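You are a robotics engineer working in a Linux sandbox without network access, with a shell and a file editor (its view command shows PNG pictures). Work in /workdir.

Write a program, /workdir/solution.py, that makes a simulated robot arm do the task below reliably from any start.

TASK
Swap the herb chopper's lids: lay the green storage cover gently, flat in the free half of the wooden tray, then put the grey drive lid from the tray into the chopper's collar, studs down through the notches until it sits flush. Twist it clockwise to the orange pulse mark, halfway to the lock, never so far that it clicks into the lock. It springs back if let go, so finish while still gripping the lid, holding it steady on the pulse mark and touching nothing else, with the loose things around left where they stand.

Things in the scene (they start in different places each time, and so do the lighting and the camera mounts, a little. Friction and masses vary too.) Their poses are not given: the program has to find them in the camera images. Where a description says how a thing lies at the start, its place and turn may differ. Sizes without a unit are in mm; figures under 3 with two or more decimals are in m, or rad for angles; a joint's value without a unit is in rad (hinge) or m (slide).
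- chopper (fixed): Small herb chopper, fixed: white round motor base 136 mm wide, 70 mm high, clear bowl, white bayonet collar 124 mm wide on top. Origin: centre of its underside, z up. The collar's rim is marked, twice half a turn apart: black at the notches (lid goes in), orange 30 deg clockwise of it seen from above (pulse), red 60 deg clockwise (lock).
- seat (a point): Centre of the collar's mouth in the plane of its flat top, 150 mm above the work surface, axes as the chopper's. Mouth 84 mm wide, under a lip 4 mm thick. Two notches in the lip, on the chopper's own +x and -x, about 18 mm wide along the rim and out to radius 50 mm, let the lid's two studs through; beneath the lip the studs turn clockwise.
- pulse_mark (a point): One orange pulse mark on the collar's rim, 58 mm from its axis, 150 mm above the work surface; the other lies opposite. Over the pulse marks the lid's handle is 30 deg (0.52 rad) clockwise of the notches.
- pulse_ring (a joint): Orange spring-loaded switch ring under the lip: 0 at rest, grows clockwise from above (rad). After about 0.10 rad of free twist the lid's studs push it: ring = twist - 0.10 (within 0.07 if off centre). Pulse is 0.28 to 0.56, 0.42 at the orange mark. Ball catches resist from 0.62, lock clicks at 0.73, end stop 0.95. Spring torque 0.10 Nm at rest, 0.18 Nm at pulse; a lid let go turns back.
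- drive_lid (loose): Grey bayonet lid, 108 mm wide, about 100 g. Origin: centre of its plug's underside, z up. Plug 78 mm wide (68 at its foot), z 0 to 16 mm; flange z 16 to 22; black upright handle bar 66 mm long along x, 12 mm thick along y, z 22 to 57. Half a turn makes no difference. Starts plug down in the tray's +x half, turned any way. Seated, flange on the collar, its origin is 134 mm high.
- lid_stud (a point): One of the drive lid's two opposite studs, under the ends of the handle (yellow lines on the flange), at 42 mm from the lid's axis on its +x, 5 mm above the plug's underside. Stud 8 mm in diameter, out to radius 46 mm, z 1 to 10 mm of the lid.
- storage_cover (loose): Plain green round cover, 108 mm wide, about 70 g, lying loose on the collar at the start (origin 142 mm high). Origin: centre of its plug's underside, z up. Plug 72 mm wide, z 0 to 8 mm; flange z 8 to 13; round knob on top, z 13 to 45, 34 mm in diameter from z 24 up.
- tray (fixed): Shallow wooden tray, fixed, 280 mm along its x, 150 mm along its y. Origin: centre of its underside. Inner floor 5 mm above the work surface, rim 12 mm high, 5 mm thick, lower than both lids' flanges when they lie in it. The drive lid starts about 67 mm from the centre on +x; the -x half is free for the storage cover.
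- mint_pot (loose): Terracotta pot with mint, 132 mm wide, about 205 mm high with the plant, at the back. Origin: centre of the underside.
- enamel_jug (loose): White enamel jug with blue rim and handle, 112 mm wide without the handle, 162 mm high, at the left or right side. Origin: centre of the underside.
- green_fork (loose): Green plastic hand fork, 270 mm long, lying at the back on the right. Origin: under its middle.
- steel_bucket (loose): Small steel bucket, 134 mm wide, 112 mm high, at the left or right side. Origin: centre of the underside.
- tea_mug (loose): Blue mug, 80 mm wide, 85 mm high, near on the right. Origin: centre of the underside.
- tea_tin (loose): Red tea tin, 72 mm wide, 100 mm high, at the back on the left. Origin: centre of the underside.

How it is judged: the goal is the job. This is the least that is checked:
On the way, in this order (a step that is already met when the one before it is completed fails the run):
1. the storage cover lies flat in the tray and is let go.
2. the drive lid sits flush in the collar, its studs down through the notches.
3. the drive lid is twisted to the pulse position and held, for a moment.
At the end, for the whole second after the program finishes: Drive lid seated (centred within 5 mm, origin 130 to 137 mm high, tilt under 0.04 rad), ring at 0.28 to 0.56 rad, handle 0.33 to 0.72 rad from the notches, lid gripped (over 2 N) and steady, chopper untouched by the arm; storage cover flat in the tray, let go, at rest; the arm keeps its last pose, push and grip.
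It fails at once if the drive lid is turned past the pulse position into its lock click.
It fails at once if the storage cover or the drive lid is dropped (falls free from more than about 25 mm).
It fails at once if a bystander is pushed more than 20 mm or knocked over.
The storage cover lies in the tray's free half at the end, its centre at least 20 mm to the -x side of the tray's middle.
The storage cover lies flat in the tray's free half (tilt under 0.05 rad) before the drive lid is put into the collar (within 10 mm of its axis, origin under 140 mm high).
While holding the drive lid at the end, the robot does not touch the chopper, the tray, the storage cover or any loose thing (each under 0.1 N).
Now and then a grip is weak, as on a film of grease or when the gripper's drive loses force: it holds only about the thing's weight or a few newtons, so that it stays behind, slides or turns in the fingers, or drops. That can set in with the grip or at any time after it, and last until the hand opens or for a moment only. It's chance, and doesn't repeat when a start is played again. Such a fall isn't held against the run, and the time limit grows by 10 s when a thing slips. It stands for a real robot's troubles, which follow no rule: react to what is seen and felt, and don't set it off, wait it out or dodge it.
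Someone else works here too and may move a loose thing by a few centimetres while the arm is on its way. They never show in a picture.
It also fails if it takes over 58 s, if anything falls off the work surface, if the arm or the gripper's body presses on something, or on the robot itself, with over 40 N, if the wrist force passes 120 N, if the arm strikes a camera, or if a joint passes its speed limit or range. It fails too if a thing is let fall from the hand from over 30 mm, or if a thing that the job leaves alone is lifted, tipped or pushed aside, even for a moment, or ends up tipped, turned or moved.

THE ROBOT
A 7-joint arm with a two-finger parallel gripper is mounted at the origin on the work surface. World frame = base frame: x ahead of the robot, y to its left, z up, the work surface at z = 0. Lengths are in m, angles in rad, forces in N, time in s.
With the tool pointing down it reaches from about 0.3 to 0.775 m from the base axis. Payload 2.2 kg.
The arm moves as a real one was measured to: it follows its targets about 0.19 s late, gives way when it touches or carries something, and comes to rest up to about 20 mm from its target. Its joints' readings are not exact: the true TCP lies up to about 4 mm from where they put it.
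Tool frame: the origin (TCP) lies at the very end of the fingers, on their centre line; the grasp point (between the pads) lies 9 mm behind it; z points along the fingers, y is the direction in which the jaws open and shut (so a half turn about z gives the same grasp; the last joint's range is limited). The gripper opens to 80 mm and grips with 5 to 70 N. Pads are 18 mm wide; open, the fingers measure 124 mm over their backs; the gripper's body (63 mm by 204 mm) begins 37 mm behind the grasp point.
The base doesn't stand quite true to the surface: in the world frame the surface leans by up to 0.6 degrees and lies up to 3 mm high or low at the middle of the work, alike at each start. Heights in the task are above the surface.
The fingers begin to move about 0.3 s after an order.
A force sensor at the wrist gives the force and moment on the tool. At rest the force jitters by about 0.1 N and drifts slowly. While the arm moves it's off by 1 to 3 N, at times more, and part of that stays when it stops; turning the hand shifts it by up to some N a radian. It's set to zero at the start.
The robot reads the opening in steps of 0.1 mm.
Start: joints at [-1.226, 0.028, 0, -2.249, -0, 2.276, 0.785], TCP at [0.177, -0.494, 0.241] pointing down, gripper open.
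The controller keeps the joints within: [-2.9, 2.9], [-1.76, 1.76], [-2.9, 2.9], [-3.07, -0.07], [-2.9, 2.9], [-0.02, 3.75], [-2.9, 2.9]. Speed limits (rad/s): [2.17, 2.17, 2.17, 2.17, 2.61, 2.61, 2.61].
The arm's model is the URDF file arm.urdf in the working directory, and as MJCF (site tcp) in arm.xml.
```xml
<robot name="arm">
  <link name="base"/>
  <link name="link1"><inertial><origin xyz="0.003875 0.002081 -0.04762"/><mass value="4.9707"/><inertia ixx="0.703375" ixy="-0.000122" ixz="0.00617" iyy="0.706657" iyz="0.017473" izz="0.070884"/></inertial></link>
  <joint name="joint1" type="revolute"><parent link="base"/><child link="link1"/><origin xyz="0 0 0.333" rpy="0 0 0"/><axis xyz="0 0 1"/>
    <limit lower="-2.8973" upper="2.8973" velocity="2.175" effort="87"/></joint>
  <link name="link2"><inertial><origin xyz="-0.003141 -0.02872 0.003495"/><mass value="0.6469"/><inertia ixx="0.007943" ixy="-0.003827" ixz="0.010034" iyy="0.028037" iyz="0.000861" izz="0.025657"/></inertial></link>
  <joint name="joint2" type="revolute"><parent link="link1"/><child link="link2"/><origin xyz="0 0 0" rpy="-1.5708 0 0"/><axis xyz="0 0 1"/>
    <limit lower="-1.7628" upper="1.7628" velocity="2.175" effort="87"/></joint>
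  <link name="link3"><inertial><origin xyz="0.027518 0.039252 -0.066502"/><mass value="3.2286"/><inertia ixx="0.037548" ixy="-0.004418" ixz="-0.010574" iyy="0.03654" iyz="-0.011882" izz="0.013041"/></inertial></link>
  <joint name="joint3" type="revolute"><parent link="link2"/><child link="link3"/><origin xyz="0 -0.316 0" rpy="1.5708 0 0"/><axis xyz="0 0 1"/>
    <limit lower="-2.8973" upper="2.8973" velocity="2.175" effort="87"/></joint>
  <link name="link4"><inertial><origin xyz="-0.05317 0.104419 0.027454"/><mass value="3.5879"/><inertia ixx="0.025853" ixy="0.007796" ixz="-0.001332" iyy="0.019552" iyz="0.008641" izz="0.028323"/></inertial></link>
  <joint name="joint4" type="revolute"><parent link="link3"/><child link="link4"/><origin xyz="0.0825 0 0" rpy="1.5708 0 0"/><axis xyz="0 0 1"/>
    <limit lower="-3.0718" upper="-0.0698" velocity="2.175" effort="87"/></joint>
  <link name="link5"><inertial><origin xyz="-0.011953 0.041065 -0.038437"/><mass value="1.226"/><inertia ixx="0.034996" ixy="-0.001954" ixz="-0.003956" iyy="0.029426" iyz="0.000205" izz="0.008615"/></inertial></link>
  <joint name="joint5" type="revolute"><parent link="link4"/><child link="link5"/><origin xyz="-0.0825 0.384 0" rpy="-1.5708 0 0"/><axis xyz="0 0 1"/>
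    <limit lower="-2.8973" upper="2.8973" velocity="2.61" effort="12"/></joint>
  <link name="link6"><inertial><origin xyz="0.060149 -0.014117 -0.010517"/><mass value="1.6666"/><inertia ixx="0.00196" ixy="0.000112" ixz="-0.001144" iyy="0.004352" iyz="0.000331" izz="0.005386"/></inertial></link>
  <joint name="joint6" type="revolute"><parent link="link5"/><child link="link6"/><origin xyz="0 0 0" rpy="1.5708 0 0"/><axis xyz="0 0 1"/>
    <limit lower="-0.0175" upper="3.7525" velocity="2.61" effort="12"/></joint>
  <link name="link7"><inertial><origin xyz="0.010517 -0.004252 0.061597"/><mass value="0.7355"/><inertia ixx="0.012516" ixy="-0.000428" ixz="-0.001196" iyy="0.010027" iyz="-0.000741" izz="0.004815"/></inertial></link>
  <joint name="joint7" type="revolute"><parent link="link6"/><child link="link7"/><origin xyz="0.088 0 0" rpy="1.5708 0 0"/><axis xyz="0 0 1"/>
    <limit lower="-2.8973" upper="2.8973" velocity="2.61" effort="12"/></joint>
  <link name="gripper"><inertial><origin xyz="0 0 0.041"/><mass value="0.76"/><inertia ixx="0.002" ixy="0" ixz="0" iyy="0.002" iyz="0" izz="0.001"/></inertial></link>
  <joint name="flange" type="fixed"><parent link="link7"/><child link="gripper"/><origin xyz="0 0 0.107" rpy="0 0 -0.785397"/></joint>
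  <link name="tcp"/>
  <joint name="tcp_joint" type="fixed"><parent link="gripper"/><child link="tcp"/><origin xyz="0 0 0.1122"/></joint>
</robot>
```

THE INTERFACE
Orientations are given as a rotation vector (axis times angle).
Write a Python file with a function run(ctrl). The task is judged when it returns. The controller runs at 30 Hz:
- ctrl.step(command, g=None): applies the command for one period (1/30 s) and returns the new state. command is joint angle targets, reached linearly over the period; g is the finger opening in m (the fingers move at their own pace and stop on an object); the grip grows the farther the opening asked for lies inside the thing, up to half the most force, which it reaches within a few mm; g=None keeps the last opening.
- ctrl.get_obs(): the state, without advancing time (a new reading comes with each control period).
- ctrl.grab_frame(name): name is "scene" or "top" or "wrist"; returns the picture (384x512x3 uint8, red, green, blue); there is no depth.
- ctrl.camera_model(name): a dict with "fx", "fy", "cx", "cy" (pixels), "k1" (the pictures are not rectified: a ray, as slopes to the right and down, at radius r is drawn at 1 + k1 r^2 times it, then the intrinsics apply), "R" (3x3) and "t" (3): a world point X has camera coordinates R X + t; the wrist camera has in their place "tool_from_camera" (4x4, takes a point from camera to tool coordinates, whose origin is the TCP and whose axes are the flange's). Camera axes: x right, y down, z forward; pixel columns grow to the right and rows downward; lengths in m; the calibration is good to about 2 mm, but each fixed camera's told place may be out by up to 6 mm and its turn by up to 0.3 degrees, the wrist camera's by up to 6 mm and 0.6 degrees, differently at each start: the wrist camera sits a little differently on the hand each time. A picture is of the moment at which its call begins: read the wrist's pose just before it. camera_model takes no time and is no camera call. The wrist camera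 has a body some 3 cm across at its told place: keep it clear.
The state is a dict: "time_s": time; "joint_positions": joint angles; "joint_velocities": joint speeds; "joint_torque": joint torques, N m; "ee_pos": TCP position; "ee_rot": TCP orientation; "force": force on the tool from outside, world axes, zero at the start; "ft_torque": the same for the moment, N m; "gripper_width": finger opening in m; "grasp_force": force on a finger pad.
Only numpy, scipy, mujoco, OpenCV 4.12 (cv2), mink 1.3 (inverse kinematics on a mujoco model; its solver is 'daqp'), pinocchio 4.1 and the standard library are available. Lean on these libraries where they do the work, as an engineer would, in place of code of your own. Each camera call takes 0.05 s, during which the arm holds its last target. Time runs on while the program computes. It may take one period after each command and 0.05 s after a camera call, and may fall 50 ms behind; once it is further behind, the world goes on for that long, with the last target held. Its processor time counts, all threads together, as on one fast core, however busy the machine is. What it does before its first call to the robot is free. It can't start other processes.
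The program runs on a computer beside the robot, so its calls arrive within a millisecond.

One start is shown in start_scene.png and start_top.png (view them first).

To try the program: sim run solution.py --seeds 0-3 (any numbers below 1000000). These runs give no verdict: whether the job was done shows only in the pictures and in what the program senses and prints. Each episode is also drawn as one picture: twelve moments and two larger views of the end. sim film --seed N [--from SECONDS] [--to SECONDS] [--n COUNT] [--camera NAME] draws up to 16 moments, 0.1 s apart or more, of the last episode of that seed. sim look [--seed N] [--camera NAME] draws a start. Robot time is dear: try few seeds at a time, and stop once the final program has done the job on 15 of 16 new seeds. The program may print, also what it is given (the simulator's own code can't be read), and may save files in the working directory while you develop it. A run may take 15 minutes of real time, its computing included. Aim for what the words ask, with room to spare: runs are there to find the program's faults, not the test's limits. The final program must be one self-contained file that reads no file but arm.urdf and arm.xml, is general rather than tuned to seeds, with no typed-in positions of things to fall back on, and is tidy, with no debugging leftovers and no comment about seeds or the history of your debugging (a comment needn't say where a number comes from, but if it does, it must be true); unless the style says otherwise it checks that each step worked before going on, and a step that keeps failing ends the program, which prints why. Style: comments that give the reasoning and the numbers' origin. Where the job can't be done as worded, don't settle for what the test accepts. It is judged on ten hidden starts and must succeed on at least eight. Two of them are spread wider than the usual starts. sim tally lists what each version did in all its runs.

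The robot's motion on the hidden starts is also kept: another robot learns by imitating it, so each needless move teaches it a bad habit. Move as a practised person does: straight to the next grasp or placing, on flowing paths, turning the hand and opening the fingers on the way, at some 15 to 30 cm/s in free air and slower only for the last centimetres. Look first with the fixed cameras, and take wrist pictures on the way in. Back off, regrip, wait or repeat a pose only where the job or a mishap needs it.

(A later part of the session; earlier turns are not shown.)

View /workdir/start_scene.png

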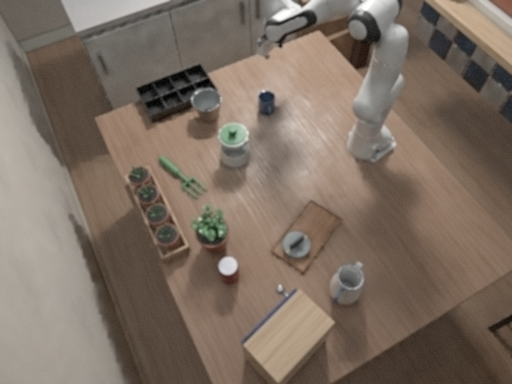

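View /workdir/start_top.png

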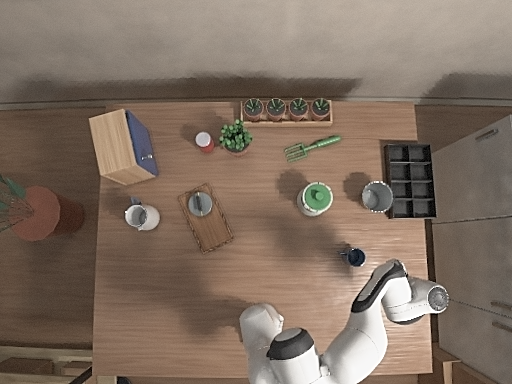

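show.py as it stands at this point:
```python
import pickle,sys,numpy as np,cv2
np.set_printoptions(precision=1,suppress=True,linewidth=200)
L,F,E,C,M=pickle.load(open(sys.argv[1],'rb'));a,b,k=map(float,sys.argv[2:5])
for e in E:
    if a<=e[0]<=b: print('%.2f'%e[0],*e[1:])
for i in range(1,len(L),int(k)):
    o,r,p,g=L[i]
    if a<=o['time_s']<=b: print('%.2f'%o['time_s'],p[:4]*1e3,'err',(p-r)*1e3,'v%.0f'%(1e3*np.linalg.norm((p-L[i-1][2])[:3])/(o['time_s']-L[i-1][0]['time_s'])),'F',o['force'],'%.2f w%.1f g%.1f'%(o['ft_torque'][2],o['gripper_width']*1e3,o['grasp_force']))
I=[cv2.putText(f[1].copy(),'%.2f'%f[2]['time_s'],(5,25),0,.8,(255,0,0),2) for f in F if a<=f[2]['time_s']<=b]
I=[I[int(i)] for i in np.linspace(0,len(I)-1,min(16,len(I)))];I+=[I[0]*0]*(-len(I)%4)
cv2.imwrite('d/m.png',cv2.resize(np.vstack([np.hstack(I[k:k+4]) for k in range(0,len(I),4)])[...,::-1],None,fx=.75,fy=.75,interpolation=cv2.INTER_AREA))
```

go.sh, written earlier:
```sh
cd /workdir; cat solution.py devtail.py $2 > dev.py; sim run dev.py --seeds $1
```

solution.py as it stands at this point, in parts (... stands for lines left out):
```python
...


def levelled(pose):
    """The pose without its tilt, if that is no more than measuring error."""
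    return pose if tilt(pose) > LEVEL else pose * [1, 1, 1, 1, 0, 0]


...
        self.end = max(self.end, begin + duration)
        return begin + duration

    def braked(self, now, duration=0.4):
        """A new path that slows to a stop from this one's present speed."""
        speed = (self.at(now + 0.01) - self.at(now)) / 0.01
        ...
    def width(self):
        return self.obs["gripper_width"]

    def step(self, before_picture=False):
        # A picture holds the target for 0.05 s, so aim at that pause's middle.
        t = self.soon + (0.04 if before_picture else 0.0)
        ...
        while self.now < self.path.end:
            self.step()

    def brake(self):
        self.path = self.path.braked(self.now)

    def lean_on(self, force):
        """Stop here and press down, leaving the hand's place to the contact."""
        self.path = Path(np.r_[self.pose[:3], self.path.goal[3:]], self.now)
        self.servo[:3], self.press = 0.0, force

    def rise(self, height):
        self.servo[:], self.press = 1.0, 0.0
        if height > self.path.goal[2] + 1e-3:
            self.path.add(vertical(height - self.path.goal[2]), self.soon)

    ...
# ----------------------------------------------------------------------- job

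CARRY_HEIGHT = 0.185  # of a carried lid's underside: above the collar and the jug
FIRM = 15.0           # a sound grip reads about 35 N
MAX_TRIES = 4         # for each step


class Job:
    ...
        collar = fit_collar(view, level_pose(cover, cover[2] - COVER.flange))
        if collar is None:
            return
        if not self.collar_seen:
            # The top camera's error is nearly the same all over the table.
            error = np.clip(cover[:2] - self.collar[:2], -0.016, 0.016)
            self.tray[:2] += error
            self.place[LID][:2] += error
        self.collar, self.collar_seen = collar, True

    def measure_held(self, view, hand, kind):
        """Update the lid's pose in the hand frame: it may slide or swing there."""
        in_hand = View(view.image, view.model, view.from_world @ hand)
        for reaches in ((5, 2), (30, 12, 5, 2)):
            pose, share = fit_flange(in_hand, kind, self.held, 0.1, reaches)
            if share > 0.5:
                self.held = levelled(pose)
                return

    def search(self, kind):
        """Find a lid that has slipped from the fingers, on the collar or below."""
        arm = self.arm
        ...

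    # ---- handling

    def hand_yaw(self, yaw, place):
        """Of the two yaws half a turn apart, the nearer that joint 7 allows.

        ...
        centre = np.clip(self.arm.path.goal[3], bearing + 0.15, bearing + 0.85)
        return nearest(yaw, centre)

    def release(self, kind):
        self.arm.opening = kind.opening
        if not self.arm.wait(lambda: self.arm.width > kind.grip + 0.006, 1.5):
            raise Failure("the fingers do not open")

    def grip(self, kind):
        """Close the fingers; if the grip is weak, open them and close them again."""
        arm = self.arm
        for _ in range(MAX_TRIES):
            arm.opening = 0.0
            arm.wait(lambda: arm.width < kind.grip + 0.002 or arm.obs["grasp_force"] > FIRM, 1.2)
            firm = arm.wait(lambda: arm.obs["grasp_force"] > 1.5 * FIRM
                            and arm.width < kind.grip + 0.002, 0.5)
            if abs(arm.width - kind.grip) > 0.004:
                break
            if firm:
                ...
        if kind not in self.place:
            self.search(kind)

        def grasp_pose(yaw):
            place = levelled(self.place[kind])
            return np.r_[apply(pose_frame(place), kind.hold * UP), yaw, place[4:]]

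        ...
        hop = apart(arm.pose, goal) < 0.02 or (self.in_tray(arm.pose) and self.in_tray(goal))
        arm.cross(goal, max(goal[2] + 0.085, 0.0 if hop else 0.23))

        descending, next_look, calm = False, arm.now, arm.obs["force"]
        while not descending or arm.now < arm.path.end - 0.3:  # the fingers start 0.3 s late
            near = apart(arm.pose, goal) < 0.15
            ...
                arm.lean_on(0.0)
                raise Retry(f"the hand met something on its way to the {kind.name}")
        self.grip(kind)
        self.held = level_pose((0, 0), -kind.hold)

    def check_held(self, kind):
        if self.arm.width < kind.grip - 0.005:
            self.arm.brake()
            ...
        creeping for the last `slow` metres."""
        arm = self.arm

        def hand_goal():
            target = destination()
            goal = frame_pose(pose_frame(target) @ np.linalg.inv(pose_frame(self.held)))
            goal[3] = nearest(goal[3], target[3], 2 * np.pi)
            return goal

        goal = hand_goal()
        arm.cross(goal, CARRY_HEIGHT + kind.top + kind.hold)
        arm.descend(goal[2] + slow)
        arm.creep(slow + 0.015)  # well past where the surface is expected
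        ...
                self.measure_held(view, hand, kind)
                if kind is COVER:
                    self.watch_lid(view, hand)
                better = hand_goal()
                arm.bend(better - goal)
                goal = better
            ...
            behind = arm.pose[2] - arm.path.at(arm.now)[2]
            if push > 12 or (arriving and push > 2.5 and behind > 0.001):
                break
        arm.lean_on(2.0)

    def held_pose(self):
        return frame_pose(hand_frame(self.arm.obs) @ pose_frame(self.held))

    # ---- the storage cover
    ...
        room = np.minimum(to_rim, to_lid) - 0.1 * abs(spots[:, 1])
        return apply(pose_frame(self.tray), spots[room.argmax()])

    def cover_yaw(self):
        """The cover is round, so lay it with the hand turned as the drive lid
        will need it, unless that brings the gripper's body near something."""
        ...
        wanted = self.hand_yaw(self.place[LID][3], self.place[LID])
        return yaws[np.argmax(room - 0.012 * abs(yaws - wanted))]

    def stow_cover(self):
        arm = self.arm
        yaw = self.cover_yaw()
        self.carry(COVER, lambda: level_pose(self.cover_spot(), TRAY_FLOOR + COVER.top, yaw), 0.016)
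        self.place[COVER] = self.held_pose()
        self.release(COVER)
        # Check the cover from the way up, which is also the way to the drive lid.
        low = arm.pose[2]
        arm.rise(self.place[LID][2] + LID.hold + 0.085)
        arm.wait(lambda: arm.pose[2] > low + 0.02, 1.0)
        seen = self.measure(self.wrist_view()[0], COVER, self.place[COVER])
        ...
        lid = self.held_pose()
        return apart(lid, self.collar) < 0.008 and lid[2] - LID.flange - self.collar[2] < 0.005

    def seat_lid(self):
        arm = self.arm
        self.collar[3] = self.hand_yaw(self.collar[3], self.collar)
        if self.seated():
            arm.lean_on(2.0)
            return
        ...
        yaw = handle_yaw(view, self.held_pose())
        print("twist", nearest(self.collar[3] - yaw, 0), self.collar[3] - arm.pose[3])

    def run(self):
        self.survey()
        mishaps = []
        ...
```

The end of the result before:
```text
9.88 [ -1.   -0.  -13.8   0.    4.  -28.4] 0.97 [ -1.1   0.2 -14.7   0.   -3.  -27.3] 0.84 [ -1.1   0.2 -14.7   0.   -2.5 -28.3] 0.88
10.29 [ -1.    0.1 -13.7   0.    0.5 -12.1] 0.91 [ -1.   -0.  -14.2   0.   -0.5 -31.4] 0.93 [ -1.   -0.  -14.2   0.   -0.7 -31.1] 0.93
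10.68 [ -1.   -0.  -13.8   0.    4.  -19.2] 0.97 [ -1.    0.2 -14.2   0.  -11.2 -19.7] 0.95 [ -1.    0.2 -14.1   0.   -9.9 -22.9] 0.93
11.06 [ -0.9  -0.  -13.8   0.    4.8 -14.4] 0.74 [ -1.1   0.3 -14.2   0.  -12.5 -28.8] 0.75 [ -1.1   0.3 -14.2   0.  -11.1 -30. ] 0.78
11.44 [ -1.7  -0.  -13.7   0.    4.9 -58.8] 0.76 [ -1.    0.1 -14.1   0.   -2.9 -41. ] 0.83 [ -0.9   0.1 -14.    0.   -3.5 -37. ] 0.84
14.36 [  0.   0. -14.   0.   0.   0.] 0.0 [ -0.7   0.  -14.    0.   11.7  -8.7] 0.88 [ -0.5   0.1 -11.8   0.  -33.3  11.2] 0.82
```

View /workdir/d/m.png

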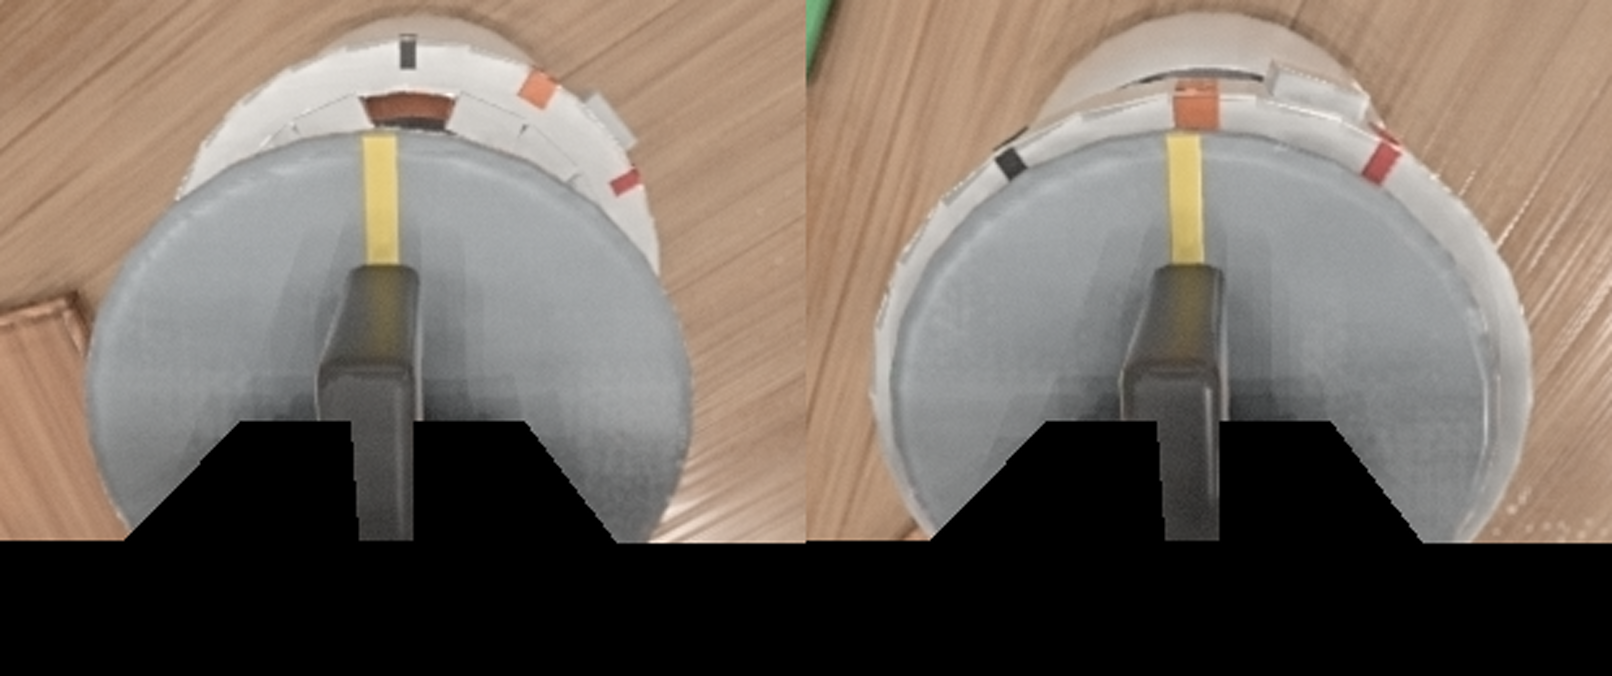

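```bash
cd /workdir; cat > ed.py <<'E'
s=open('/workdir/solution.py').read()
def rep(a,b):
    global s
    assert s.count(a)==1,(s.count(a),a); s=s.replace(a,b)
def between(a,b,new):
    global s
    i=s.index(a);j=s.index(b,i);s=s[:i]+new+s[j:]
def save(): open('/workdir/solution.py','w').write(s)
E
python - <<'E'
from ed import *
rep('''    """The pose without its tilt, if that is no more than measuring error."""
    return pose if tilt(pose) > LEVEL else''','''    """The pose without a small tilt: a half-hidden flange can read 0.06 rad out."""
    return pose if tilt(pose) > 0.1 else''')
rep('''    def brake(self):
        self.path = self.path.braked(self.now)''','''    def brake(self, duration=0.4):
        self.path = self.path.braked(self.soon, duration)''')
rep("def braked(self, now, duration=0.4)","def braked(self, now, duration)")
rep('''leaving the hand's place to the contact."""''','''leaving all but the yaw to the contact."""''')
rep("self.servo[:3], self.press = 0.0, force","self.servo[:], self.press = (0, 0, 0, 1, 0, 0), force")
rep('''    def step(self, before''','''    @property
    def squeeze(self):
        return self.obs["grasp_force"]

    def step(self, before''')
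between("        if not self.collar_seen:\n            # The top","        self.collar, self.collar_seen =",'''        # The top camera's error is nearly the same all over the table, so what
        # corrects its sighting of the cover corrects the tray and drive lid too.
        error = (collar if self.collar_seen else cover)[:2] - self.collar[:2]
        if np.linalg.norm(error) < 0.022:
            self.tray[:2] += error
            self.place[LID][:2] += error
''')
between("        for reaches in ((5, 2), (30","    def search",'''        collar_behind = kind is LID and apart(hand[:3, 3], self.collar) < 0.16
        for reaches, enough in (((5, 2), 0.65), ((30, 12, 5, 2), 0.55)):
            pose, share = fit_flange(in_hand, kind, self.held, 0.1, reaches, collar_behind)
            if share > enough:
                self.held = levelled(pose)
                return True
        return False

''')
between("    def hand_yaw","    def release",'''    def grasp_yaw(self, kind):
        """The hand's yaw for gripping a lid where it lies."""
        place, present = self.place[kind], self.arm.path.goal[3]
        if kind is COVER:
            if not self.collar_seen:
                return bearing(place)  # as at the start: joint 7 need not turn
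            return present if self.on_collar(place) else self.clear_yaw(place, present)
        # Half a turn makes no difference: turn least, here and on to the notches.
        notches = allowed_yaws(self.collar, PULSE)
        return min(allowed_yaws(place, 0.0),
                   key=lambda yaw: abs(yaw - present) + 1.1 * abs(notches - yaw).min())

    def clear_yaw(self, place, wanted):
        """The cover is round, so take the yaw nearest to `wanted` that keeps the
        gripper's body clear: by 50 mm if it can, since things may get moved."""
        yaws = bearing(place) + np.arange(*YAW_RANGE, 0.05)
        room = np.minimum(clearances(self.top_view, self.tray, place, yaws), 0.05)
        return yaws[np.argmax(room - 0.015 * abs(yaws - wanted))]

    def grasp_pose(self, kind, yaw):
        place = levelled(self.place[kind])
        return np.r_[apply(pose_frame(place), kind.hold * UP), yaw, place[4:]]

''')
between("            arm.wait(lambda: arm.width < kind.grip + 0.002 or","            if abs(arm.width",'''            arm.wait(lambda: arm.width < kind.grip + 0.002 or arm.squeeze > FIRM, 1.2)
            firm = arm.wait(lambda: self.firm(kind), 0.3)
''')
rep('''    def grip(self, kind):''','''    def firm(self, kind):
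        """A handle that turns in the fingers prises them apart."""
        return self.arm.squeeze > FIRM and abs(self.arm.width - kind.grip) < 0.0025

    def grip(self, kind):''')
rep("FIRM = 15.0 ","FIRM = 20.0 ")
between("\n        def grasp_pose(yaw):","    def check_held",'''        goal = self.grasp_pose(kind, self.grasp_yaw(kind))
        # Anything but a short hop has to clear the covered chopper and the mint.
        hop = apart(arm.pose, goal) < 0.05 or (self.in_tray(arm.pose) and self.in_tray(goal))
        arm.cross(goal, max(goal[2] + HOVER, 0.0 if hop else 0.23))

        descending, next_look, calm = False, arm.now, arm.obs["force"]
        while not descending or arm.now < arm.path.end - 0.3:  # the fingers start 0.3 s late
            near = apart(arm.pose, goal) < 0.15
            if near:
                arm.opening = kind.opening
            if (arm.now >= next_look and arm.pose[2] > goal[2] + 0.04
                    and (near or self.mount_share < 0.9)):
                view, _ = self.wrist_view()
                next_look = arm.now + (0.15 if near else 0.4)
                seen = self.sight(view, kind) if near else None
                if seen is not None:
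                    goal, descending = self.steer(kind, goal, descending), True
            arm.step()
            if not descending and arm.now > arm.path.end + 0.6:
                del self.place[kind]
                raise Retry(f"the wrist camera cannot make out the {kind.name}")
            if descending and np.linalg.norm(arm.obs["force"]) > 12:
                arm.lean_on(0.0)
                raise Retry(f"the hand met something on its way to the {kind.name}")
        self.grip(kind)

    def sight(self, view, kind):
        """Update a lid's place, and the collar's if the cover lies on it."""
        seen = self.measure(view, kind, self.place[kind])
        if seen is not None:
            self.place[kind] = seen
            if kind is COVER and self.on_collar(seen) and tilt(seen) < LEVEL:
                self.measure_collar(view, seen)
        return seen if self.collar_seen else None

    def steer(self, kind, goal, descending):
        """Lead the path down to the lid's latest place; returns the new goal."""
        arm, yaw = self.arm, goal[3]
        if kind is LID:
            yaw = nearest(self.place[LID][3], yaw) if descending else self.grasp_yaw(LID)
        better = self.grasp_pose(kind, yaw)
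        if descending and (apart(better, goal) > 0.012 or abs(yaw - goal[3]) > 0.3):
            # It has been moved by more than the open fingers allow for.
            arm.brake(0.25)
            arm.cross(better, better[2] + 0.045)
            descending = False
        else:
            arm.bend(better - goal)
        if not descending:
            arm.descend(better[2] + 0.015)
            arm.creep(0.015, 2 * CREEP)
        return better

''')
rep(", next_look, calm = False, arm.now, arm.obs[\"force\"]",", next_look = False, arm.now")
rep('''            if firm:
                return''','''            if firm:
                self.held = level_pose((0, 0), -kind.hold)
                return''')
between("\n        def hand_goal():","        arm.cross(goal, CARRY","        goal = self.hand_pose(destination())\n")
rep("better = hand_goal()","better = self.hand_pose(destination())")
rep('''    def held_pose(self):
''','''    def hand_pose(self, target):
        """The hand's pose that puts the held lid at `target`."""
        pose = frame_pose(pose_frame(target) @ np.linalg.inv(pose_frame(self.held)))
        pose[3] = nearest(pose[3], target[3], 2 * np.pi)
        return pose

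    def held_pose(self):
        """The held lid's pose in the world."""
''')
between("    def cover_yaw","        self.release(COVER)",'''    def stow_cover(self):
        arm = self.arm
        yaw = self.clear_yaw(self.cover_spot(), self.grasp_yaw(LID))
        height = TRAY_FLOOR + COVER.top
        self.carry(COVER, lambda: level_pose(self.cover_spot(), height, yaw), 0.016)
        self.place[COVER] = level_pose(self.held_pose(), height)
''')
rep("LID.hold + 0.085","LID.hold + HOVER")
rep('''MAX_TRIES = 4         # for each step
''','''HOVER = 0.085         # from this far above a grasp the whole flange shows
MAX_TRIES = 4         # for each step
# Joint 7 stands at 0.785 - (yaw - bearing); this keeps it 0.15 inside its range.
YAW_RANGE = (-1.95, 3.5)


def bearing(place):
    return np.arctan2(place[1], place[0])


def allowed_yaws(pose, twist):
    """The hand's yaws along a pose's x that leave room for a clockwise twist."""
    lowest, highest = bearing(pose) + YAW_RANGE[0] + twist, bearing(pose) + YAW_RANGE[1]
    return np.arange(lowest + (pose[3] - lowest) % np.pi, highest, np.pi)
''')
between("    def seat_lid","    def run(self)",'''    def seat(self, twist=0.0):
        """The drive lid's pose in the collar, turned clockwise from the notches."""
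        return self.collar + [0, 0, LID.flange, -twist, 0, 0]

    def seat_lid(self):
        arm = self.arm
        yaws = allowed_yaws(self.collar, PULSE)
        self.collar[3] = yaws[abs(yaws - arm.path.goal[3]).argmin()]
        if self.seated():  # it fell into place when it slipped
            arm.lean_on(PRESS)
            return
        for _ in range(2):
            # The studs reach the lip 15 mm above the seat; slow down 9 mm before.
            self.carry(LID, self.seat, 0.024)
            self.measure_held(*self.wrist_view(), LID)
            if self.seated():
                return
            print(f"{arm.now:.1f} s: the drive lid stands proud of the collar")
        self.place[LID] = self.held_pose()
        self.release(LID)
        raise Retry("the drive lid does not go down through the notches")

    def turn_to(self, twist):
        """Plan to turn the seated lid about its own axis."""
        arm = self.arm
        present = self.collar[3] - arm.path.goal[3]
        change = self.hand_pose(self.seat(twist)) - self.hand_pose(self.seat(present))
        arm.path.add(change, arm.soon, 0.4 + 1.4 * abs(twist - present))

    def regrip_lid(self):
        """Let the spring down, so that nothing snaps back, and grip afresh."""
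        arm = self.arm
        arm.brake(0.2)
        self.turn_to(0.0)
        arm.finish()
        self.release(LID)
        arm.free()
        self.place[LID] = self.seat()
        arm.bend(self.grasp_pose(LID, self.collar[3]) - arm.path.goal)
        self.grip(LID)
        arm.lean_on(PRESS)

    def on_pulse(self):
        """Whether the lid is seated and gripped, its yellow line on the orange mark."""
        view, hand = self.wrist_view()
        self.measure_held(view, hand, LID)
        yaw = handle_yaw(view, self.held_pose())
        # The pulse range is 0.14 either way, less 0.07 for a lid off centre.
        return (yaw is not None and abs(nearest(self.collar[3] - yaw - PULSE, 0.0)) < 0.06
                and self.seated() and self.firm(LID))

    def twist_lid(self):
        """The hand never turns beyond the mark, so neither can the lid: the lock
        is 0.3 rad further on."""
        arm = self.arm
        shifted = np.linalg.norm(self.held[:3] + LID.hold * UP) > 0.006 or tilt(self.held) > 0
        for attempt in range(MAX_TRIES):
            if attempt or shifted or not self.firm(LID):
                print(f"{arm.now:.1f} s: the drive lid is not held true: gripping again")
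                self.regrip_lid()
            self.turn_to(PULSE)
            gave_way = arm.wait(lambda: not self.firm(LID), arm.path.end + 0.6 - arm.now)
            self.check_held(LID)
            if not gave_way and self.on_pulse():
                return
        raise Failure("the drive lid does not stay on the pulse mark")

''')
rep('''    def rise(self, height):
        self.servo[:], self.press = 1.0, 0.0
''','''    def free(self):
        self.servo[:], self.press = 1.0, 0.0

    def rise(self, height):
        self.free()
''')
rep("arm.lean_on(2.0)","arm.lean_on(PRESS)")
rep("HOVER = 0.085 ","PRESS = 2.0           # keeps a lid down while adding little friction to the twist\nHOVER = 0.085 ")
save()
E
sh go.sh 0-3;  sh go.sh 5-6
```

```text
seed 0: ran (16.77 s, 0.15 s of it while the program computed)
  peaks (forces smoothed over 0.04 s; joint_speed as a share of its limit): {'wrist_N': 7.15, 'joint_speed': 0.54}
  printed:
    d/r_188596738.pkl mount [ 4.  -1.3  3.6] 0.95
    0.1 *survey [ 489.6 -306.8] [ 588.8  192.6   27.  1256.6] [513.5 162.9   0.  226.9] lid in tray [80. 12.]
    2.8 *grip [ 0.9  0.3 11.3] 33.2 34.1 in tray [-129.3 -452.7]
    6.4 *down [ 448.5  146.2   17.4 1265.3    0.7   -1. ] held [-0.4 -0.  -9.9  0.  -0.  -0. ]
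    7.3 *stowed [17.5 -4.3 10.4] [-64.2   1. ]
    9.3 *grip [-0.  -0.5 13.9] 11.8 35.0 in tray [79.6 12.6]
    13.4 *down [-0.1 -1.  -2.4  2.3 -0.9 -0.3] held [  0.4   0.3 -14.4   0.   -0.   -0. ]
    15.4 *end [   0.8   -0.2   -2.1 -523.5   -1.5   -1.5] F [-1.7 -2.5  1. ] T [-422.4  414.2  440.9] 35.2 11.9
seed 1: ran (17.52 s, 0.11 s of it while the program computed)
  peaks (forces smoothed over 0.04 s; joint_speed as a share of its limit): {'wrist_N': 8.7, 'joint_speed': 0.48}
  printed:
    d/r_188599071.pkl mount [3.6 4.4 2.3] 0.89
    0.1 *survey [424.9 279.8] [ 471.4  -69.2   27.  2513.3] [419.1 -71.1   0.  -78.5] lid in tray [52.  6.]
    4.5 *grip [ 0.6  0.9 11.1] 33.2 31.6 in tray [-21.6 350.8]
    7.8 *down [ 350.2  -73.7   18.5 -603.3   -1.5   -3.3] held [ -0.6   0.4 -10.2   0.    0.   -0. ]
    8.8 *stowed [18.5 -1.   2.9] [-75.7  -0.5]
    10.7 *grip [-0.1  0.  13.1] 11.8 35.0 in tray [52.6  1.1]
    14.2 *down [ 0.1  1.1 -1.5  1.3  1.7 -1.2] held [ -0.3   0.7 -12.6   0.   -0.   -0. ]
    16.2 *end [   0.6    0.2   -1.8 -523.8    1.8   -1.5] F [ 0.7 -0.5  3. ] T [-273.7   -0.8  430.1] 35.2 11.8
seed 2: ran (17.67 s, 0.1 s of it while the program computed)
  peaks (forces smoothed over 0.04 s; joint_speed as a share of its limit): {'wrist_N': 6.73, 'joint_speed': 0.71}
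  printed:
    d/r_188603839.pkl mount [ 5.4 -0.1  0.9] 0.95
    0.1 *survey [ 586.8 -249.6] [ 581.8  267.1   27.  2565.6] [ 540.9  288.4    0.  -436.3] lid in tray [46. -2.]
    3.1 *grip [ 1.2  0.4 11.6] 33.2 32.1 in tray [ 269.  -468.8]
    7.2 *down [  464.4   320.4    17.5 -1349.9     1.8    -2.4] held [-0.9 -0.2 -9.7  0.  -0.  -0. ]
    8.2 *stowed [18.6 -6.1 10.9] [-79.4   1.5]
    10.2 *grip [ 0.3 -0.7 13.1] 11.8 35.0 in tray [46.6 -1.1]
    14.4 *down [ 0.2 -1.1 -1.9  3.2 -1.8 -0.8] held [ -1.6   0.  -13.1   0.   -0.   -0. ]
    16.4 *end [   1.5   -0.1   -1.2 -527.3   -1.9   -2.4] F [ 1.  -1.9  1.5] T [-477.1 -158.2  278.3] 35.1 11.8
seed 3: ran (18.92 s, 0.1 s of it while the program computed)
  peaks (forces smoothed over 0.04 s; joint_speed as a share of its limit): {'wrist_N': 7.75, 'joint_speed': 0.62}
  printed:
    d/r_188600108.pkl mount [0.2 0.4 4.2] 0.92
    0.1 *survey [438.7 284.4] [ 558.8 -279.7   27.  2565.6] [ 492.6 -263.3    0.  -331.6] lid in tray [68.  6.]
    4.3 *grip [ 0.6  1.7 11.4] 33.2 30.1 in tray [-228.3  500.5]
    8.2 *down [ 428.  -235.9   17.8  301.6   -1.    -0. ] held [ -1.3   0.1 -10.5   0.    0.   -0. ]
    9.1 *stowed [18.2  0.2 13.5] [-68.  -1.]
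    11.2 *grip [-0.2 -0.2 13. ] 11.8 35.0 in tray [68.9  2.6]
    15.6 *down [ 0.1  1.2 -2.8 -1.6  1.7 -1.3] held [ -0.3   0.3 -13.9   0.   -0.   -0. ]
    17.6 *end [   0.6    0.6   -2.3 -524.6    2.    -2. ] F [ 1.1 -0.2  2.6] T [-172.7 -210.4  375.1] 35.2 11.9
seed 0 drawn, picture: /workdir/pics/film_14_0.png
seed 1 drawn, picture: /workdir/pics/film_14_1.png
seed 2 drawn, picture: /workdir/pics/film_14_2.png
seed 3 drawn, picture: /workdir/pics/film_14_3.png
4 run
seed 5: ran (17.7 s, 0.1 s of it while the program computed)
  peaks (forces smoothed over 0.04 s; joint_speed as a share of its limit): {'wrist_N': 7.97, 'joint_speed': 0.51}
  printed:
    d/r_188622701.pkl mount [-3.2 -0.7 -1. ] 0.97
    0.1 *survey [592.8 170.6] [ 615.  -269.1   27.  2460.9] [ 560.1 -235.6    0.  -453.8] lid in tray [64. -6.]
    4.2 *grip [ 0.8  1.6 11.8] 33.2 33.9 in tray [-148.5  379.8]
    7.7 *down [ 502.7 -204.6   17.4 -689.5   -2.1   -2.3] held [ -1.2  -0.1 -10.6   0.   -0.    0. ]
    8.6 *stowed [17.5 -7.5  3.4] [-68.2   0.4]
    10.5 *grip [-0.6 -0.5 13.6] 11.8 35.0 in tray [ 65.1 -10.7]
    14.4 *down [ 0.4  1.1 -1.7 -1.6  2.4 -1.4] held [ -0.5  -0.  -13.2   0.   -0.   -0. ]
    16.4 *end [   1.1    0.3   -1.4 -526.6    2.    -2.1] F [ 2.  -0.5  1.6] T [-166.7 -412.5  295.6] 35.0 11.8
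seed 6: ran (16.2 s, 0.17 s of it while the program computed)
  peaks (forces smoothed over 0.04 s; joint_speed as a share of its limit): {'wrist_N': 7.49, 'joint_speed': 0.38}
  printed:
    d/r_188620833.pkl mount [ 0.8 -1.2  5.9] 1.0
    0.1 *survey [ 507.8 -240.3] [600.4 140.6  27.  523.6] [ 573.8  151.2    0.  -165.8] lid in tray [28. -6.]
    3.0 *grip [ 1.   0.7 11.4] 33.2 32.8 in tray [  -0.4 -397.8]
    6.4 *down [489.1 167.7  17.3 530.9   0.4  -0.3] held [ -0.5  -0.1 -10.1   0.   -0.    0. ]
    7.3 *stowed [17.3 -4.2 12. ] [-87.   1.]
    9.2 *grip [-0.1 -0.5 13.5] 11.8 35.0 in tray [30.  -5.5]
    12.8 *down [-0.  -0.9 -0.8  0.8 -1.  -0.1] held [  0.4   0.1 -12.3   0.   -0.    0. ]
    14.8 *end [   2.     0.9   -2.3 -524.4   -1.9   -3.4] F [ 1.4 -0.4  2.3] T [-197.6 -230.   400.8] 35.2 11.8
seed 5 drawn, picture: /workdir/pics/film_16_5.png
seed 6 drawn, picture: /workdir/pics/film_16_6.png
2 run
```

View /workdir/pics/film_14_2.png

```bash
cd /workdir; python show.py d/r_188596738.pkl 13 16 2 | cut -c1-150;  python show.py d/r_188620833.pkl 0 60 1000
```

View /workdir/d/m.png

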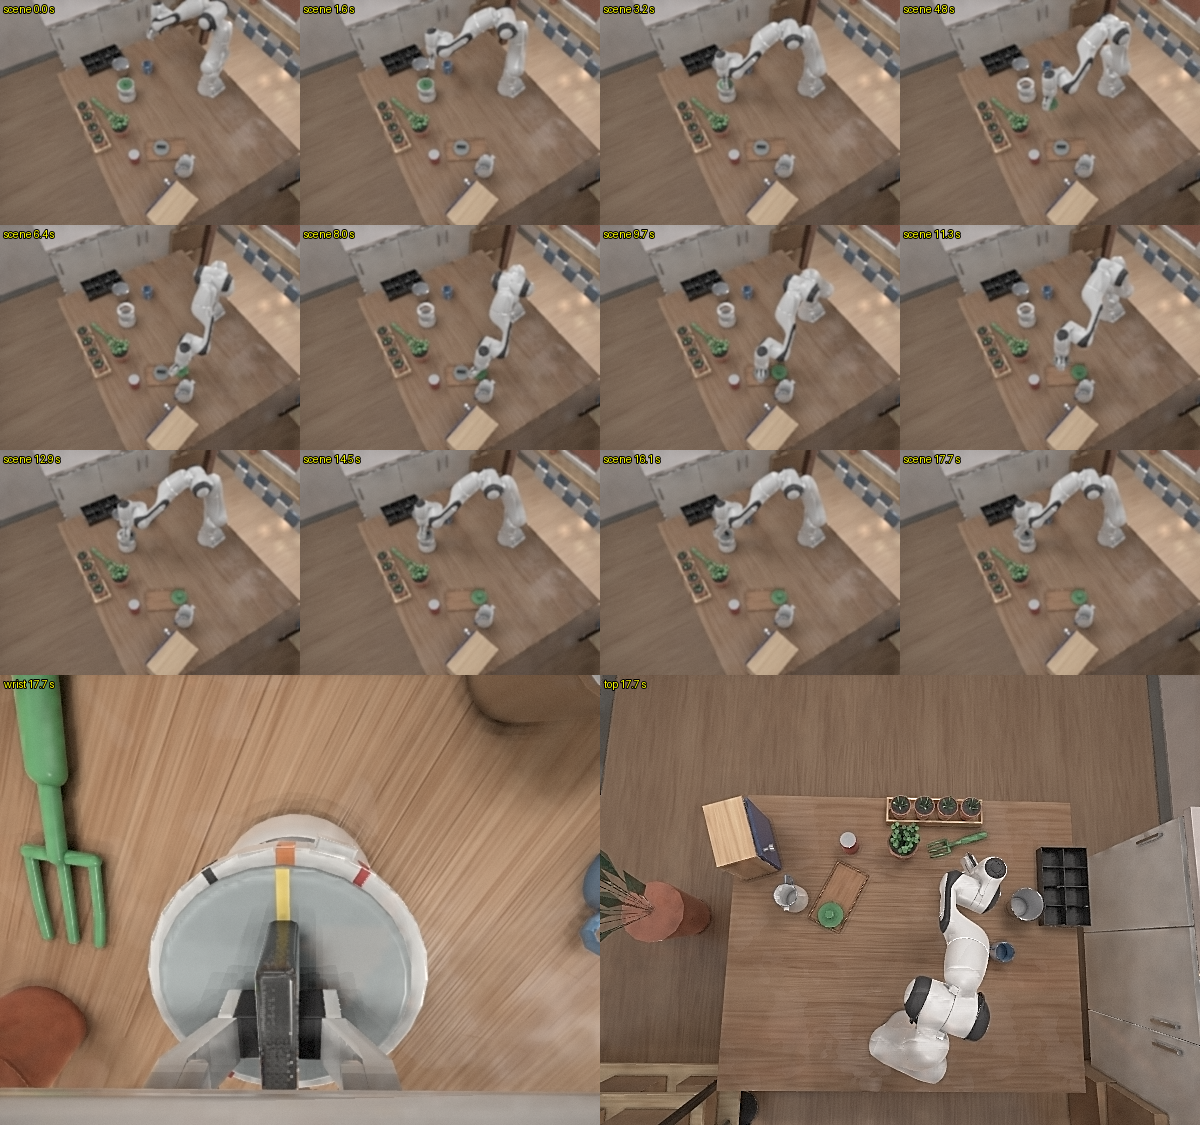

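```text
13.42 *down [-0.1 -1.  -2.4  2.3 -0.9 -0.3] held [  0.4   0.3 -14.4   0.   -0.   -0. ]
13.50 held [  0.7  -0.3 -14.3   0.    0.    0. ] True
15.42 held [  0.6   0.1 -14.5   0.    0.    0. ] True
15.42 *end [   0.8   -0.2   -2.1 -523.5   -1.5   -1.5] F [-1.7 -2.5  1. ] T [-422.4  414.2  440.9] 35.2 11.9
13.02 [ 487.7 -313.   180.8 2435.2] err [-0.2 -1.1 -0.2  3.8 -0.1  0.8] v26 F [ 0.4 -1.3 -1.4] 0.01 w11.8 g35.0
13.08 [ 487.8 -313.   179.1 2435.3] err [-0.1 -1.1  0.1  3.9 -0.3  0.6] v26 F [ 0.6 -0.8 -0.9] 0.01 w11.8 g35.0
13.15 [ 487.8 -313.   177.3 2435.3] err [-0.1 -1.1  0.3  3.9 -0.5  0.3] v27 F [ 0.4 -1.  -1.2] 0.00 w11.8 g35.0
13.22 [ 487.7 -313.   175.4 2435. ] err [-0.1 -1.1  0.4  3.6 -0.6  0.2] v29 F [-0.1 -0.9 -0.9] 0.01 w11.8 g35.0
13.28 [ 487.7 -312.9  173.3 2434.4] err [-0.2 -1.   0.3  3.  -0.6  0.3] v31 F [-0.2 -1.1 -1.6] 0.01 w11.8 g35.0
13.35 [ 487.6 -312.9  171.2 2434.1] err [-0.3 -1.   0.2  2.7 -0.5  0.4] v32 F [ 0.1 -0.9 -1. ] 0.00 w11.8 g35.0
13.42 [ 487.8 -312.9  170.2 2433.7] err [-0.1 -1.   1.2  2.3 -0.9 -0.3] v4 F [-2.4  0.1  6.2] -0.02 w11.8 g35.1
13.53 [ 488.  -313.   170.4 2433.6] err [ 0.2 -0.1  0.2  2.2 -1.4 -1.1] v1 F [-1.6 -0.4  4.6] -0.01 w11.8 g35.0
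13.60 [ 488.  -313.   170.4 2433.6] err [ 0.2 -0.1  0.2  2.2 -1.4 -1.1] v0 F [-1.8 -0.6  4.4] -0.01 w11.8 g35.0
13.67 [ 488.  -313.   170.5 2431.9] err [ 0.2 -0.1  0.2  1.5 -1.4 -1.1] v1 F [-1.1 -1.1  4.3] 0.04 w11.8 g35.0
13.73 [ 488.  -313.   170.5 2425.3] err [ 0.2 -0.2  0.3  0.8 -1.5 -1.2] v2 F [-0.4 -1.9  4. ] 0.08 w11.8 g35.0
13.80 [ 488.  -313.   170.5 2412.5] err [ 0.2 -0.1  0.3  1.8 -1.5 -1.2] v0 F [-0.3 -2.5  4. ] 0.08 w11.8 g35.0
13.87 [ 488.  -313.   170.5 2390.6] err [ 0.3 -0.1  0.3  3.9 -1.6 -1.2] v1 F [-0.5 -1.9  3.9] 0.08 w11.8 g35.0
13.93 [ 488.  -313.   170.5 2358.1] err [ 0.3 -0.1  0.3  5.9 -1.5 -1.3] v1 F [-0.7 -2.3  3.6] 0.09 w11.8 g35.0
14.00 [ 488.1 -312.9  170.6 2315.4] err [ 0.4 -0.   0.3  8.2 -1.6 -1.3] v4 F [1.5 0.2 3.8] 0.19 w11.8 g35.0
14.07 [ 488.4 -312.6  170.6 2264. ] err [ 0.7  0.3  0.3 10.4 -1.4 -1.5] v6 F [ 1.2 -0.4  3.5] 0.19 w11.8 g35.0
14.13 [ 488.4 -312.5  170.6 2204.8] err [ 0.8  0.4  0.4 10.7 -1.5 -1.5] v2 F [ 0.3 -1.3  2.7] 0.20 w11.8 g35.0
14.20 [ 488.4 -312.6  170.6 2141.6] err [ 0.8  0.4  0.4  8.9 -1.5 -1.5] v1 F [ 0.  -1.6  2.6] 0.20 w11.8 g35.0
14.27 [ 488.4 -312.5  170.6 2080.1] err [ 0.9  0.4  0.4  6.1 -1.4 -1.6] v1 F [-0.5 -2.7  2. ] 0.20 w11.8 g35.0
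14.33 [ 488.4 -312.6  170.6 2024.7] err [ 0.9  0.4  0.4  2.7 -1.5 -1.5] v1 F [-0.8 -2.1  2.3] 0.20 w11.8 g35.0
14.40 [ 488.4 -312.5  170.6 1978.6] err [ 1.   0.4  0.4 -0.5 -1.5 -1.5] v1 F [-0.8 -3.1  1.5] 0.21 w11.8 g35.0
14.47 [ 488.4 -312.5  170.6 1943.6] err [ 1.   0.4  0.4 -3.  -1.5 -1.5] v1 F [-1.1 -2.3  1.7] 0.21 w11.8 g35.0
14.53 [ 488.4 -312.6  170.6 1920.2] err [ 0.9  0.4  0.4 -4.8 -1.5 -1.5] v1 F [-1.5 -2.   1.6] 0.30 w11.9 g35.1
14.60 [ 488.4 -312.6  170.6 1909.9] err [ 1.   0.4  0.3 -3.1 -1.5 -1.5] v1 F [-1.6 -2.1  1.1] 0.42 w11.9 g35.2
14.67 [ 488.4 -312.6  170.6 1908. ] err [ 1.   0.4  0.4 -0.4 -1.5 -1.5] v1 F [-1.4 -2.5  1. ] 0.45 w11.9 g35.2
14.73 [ 488.4 -312.6  170.6 1907.9] err [ 1.   0.4  0.4  0.1 -1.5 -1.5] v1 F [-1.4 -2.4  1. ] 0.45 w11.9 g35.2
14.80 [ 488.4 -312.6  170.6 1907.9] err [ 1.   0.4  0.4  0.1 -1.5 -1.5] v1 F [-1.5 -2.5  0.9] 0.44 w11.9 g35.2
14.87 [ 488.4 -312.6  170.6 1907.9] err [ 1.   0.4  0.4  0.1 -1.4 -1.5] v1 F [-1.5 -2.3  0.9] 0.45 w11.9 g35.2
14.93 [ 488.4 -312.6  170.6 1907.9] err [ 1.   0.4  0.4  0.1 -1.5 -1.5] v1 F [-1.4 -2.4  0.9] 0.45 w11.9 g35.2
15.00 [ 488.4 -312.6  170.6 1907.9] err [ 1.   0.4  0.3  0.1 -1.5 -1.5] v1 F [-1.5 -2.4  0.9] 0.45 w11.9 g35.2
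15.07 [ 488.4 -312.6  170.6 1907.9] err [ 1.   0.4  0.4  0.1 -1.5 -1.5] v1 F [-1.4 -2.4  0.8] 0.45 w11.9 g35.2
15.13 [ 488.4 -312.6  170.6 1907.9] err [ 1.   0.4  0.4  0.1 -1.5 -1.5] v1 F [-1.4 -2.4  1. ] 0.45 w11.9 g35.2
15.20 [ 488.4 -312.6  170.6 1907.9] err [ 1.   0.4  0.4  0.1 -1.5 -1.5] v1 F [-1.6 -2.5  1. ] 0.45 w11.9 g35.2
15.27 [ 488.4 -312.6  170.6 1907.9] err [ 1.   0.4  0.4  0.1 -1.5 -1.5] v0 F [-1.4 -2.5  1. ] 0.45 w11.9 g35.2
15.33 [ 488.4 -312.6  170.6 1907.9] err [ 1.   0.4  0.4  0.1 -1.5 -1.5] v0 F [-1.4 -2.4  1. ] 0.45 w11.9 g35.2
0.05 *survey [ 507.8 -240.3] [600.4 140.6  27.  523.6] [ 573.8  151.2    0.  -165.8] lid in tray [28. -6.]
1.45 meas storage cover [ 512.6 -241.4  154.     0.   -15.8   13.1]
1.45 collar [ 510.5 -243.6  151.8 2928.4    0.     0. ]
1.70 meas storage cover [ 510.4 -241.   153.9    0.    -6.4    3.4]
1.70 collar [ 509.1 -242.1  151.3 2939.     0.     0. ]
1.95 meas storage cover [ 509.1 -240.4  154.1    0.    -0.4    7. ]
1.95 collar [ 508.2 -241.1  151.9 2936.8    0.     0. ]
2.95 *grip [ 1.   0.7 11.4] 33.2 32.8 in tray [  -0.4 -397.8]
3.53 held [ -0.5  -0.2 -10.    0.   -0.   -0. ] True
3.53 meas drive lid None
3.92 held [ -0.5  -0.1 -10.    0.   -0.   -0. ] True
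3.92 meas drive lid None
4.30 held [ -0.5  -0.  -10.1   0.   -0.   -0. ] True
4.30 meas drive lid [610.4 141.4  23.8 506.1 -37.5  21.6]
4.68 held [ -0.5   0.  -10.1   0.   -0.   -0. ] True
4.68 meas drive lid [607.6 139.8  26.5 506.1 -30.7 -14.4]
5.07 held [ -0.4  -0.  -10.1   0.   -0.   -0. ] True
5.07 meas drive lid [605.1 139.6  25.6 514.9  -2.6  13.5]
5.45 held [ -0.5  -0.1 -10.1   0.   -0.    0. ] True
5.45 meas drive lid [605.  140.1  25.9 523.6  12.6  21.9]
6.38 *down [489.1 167.7  17.3 530.9   0.4  -0.3] held [ -0.5  -0.1 -10.1   0.   -0.    0. ]
7.33 meas storage cover [490.5 167.9  17.3   0.   -4.2  12. ]
7.33 *stowed [17.3 -4.2 12. ] [-87.   1.]
7.48 meas drive lid [605.1 140.1  25.3 532.3  10.3  14.7]
7.73 meas drive lid [605.  140.3  25.4 514.9   2.6  16.8]
7.98 meas drive lid [605.  141.5  25.6 514.9  -3.4  14.4]
8.23 meas drive lid [605.  142.7  25.5 514.9  -6.8  19.5]
9.20 *grip [-0.1 -0.5 13.5] 11.8 35.0 in tray [30.  -5.5]
9.78 held [  0.3   0.2 -13.1   0.   -0.   -0. ] True
10.20 held [  0.2   0.  -13.2   0.    0.    0. ] True
10.58 held [  0.2  -0.  -13.2   0.    0.   -0. ] True
10.97 held [  0.2  -0.  -13.2   0.    0.   -0. ] True
11.35 held [  0.2   0.1 -13.6   0.    0.   -0. ] True
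11.73 held [  0.4   0.1 -12.3   0.   -0.    0. ] True
12.83 *down [-0.  -0.9 -0.8  0.8 -1.  -0.1] held [  0.4   0.1 -12.3   0.   -0.    0. ]
12.92 held [  0.5   0.  -13.4   0.    0.   -0. ] True
14.83 held [  0.3   0.8 -14.1   0.   -0.    0. ] True
14.83 *end [   2.     0.9   -2.3 -524.4   -1.9   -3.4] F [ 1.4 -0.4  2.3] T [-197.6 -230.   400.8] 35.2 11.8
0.27 [  177.3  -493.7   238.  -1226. ] err [-1.1 -0.8 -3.3 -2.6 -0.1 -0.1] v1 F [-0.3  0.2 -0.6] 0.00 w80.5 g0.0
```

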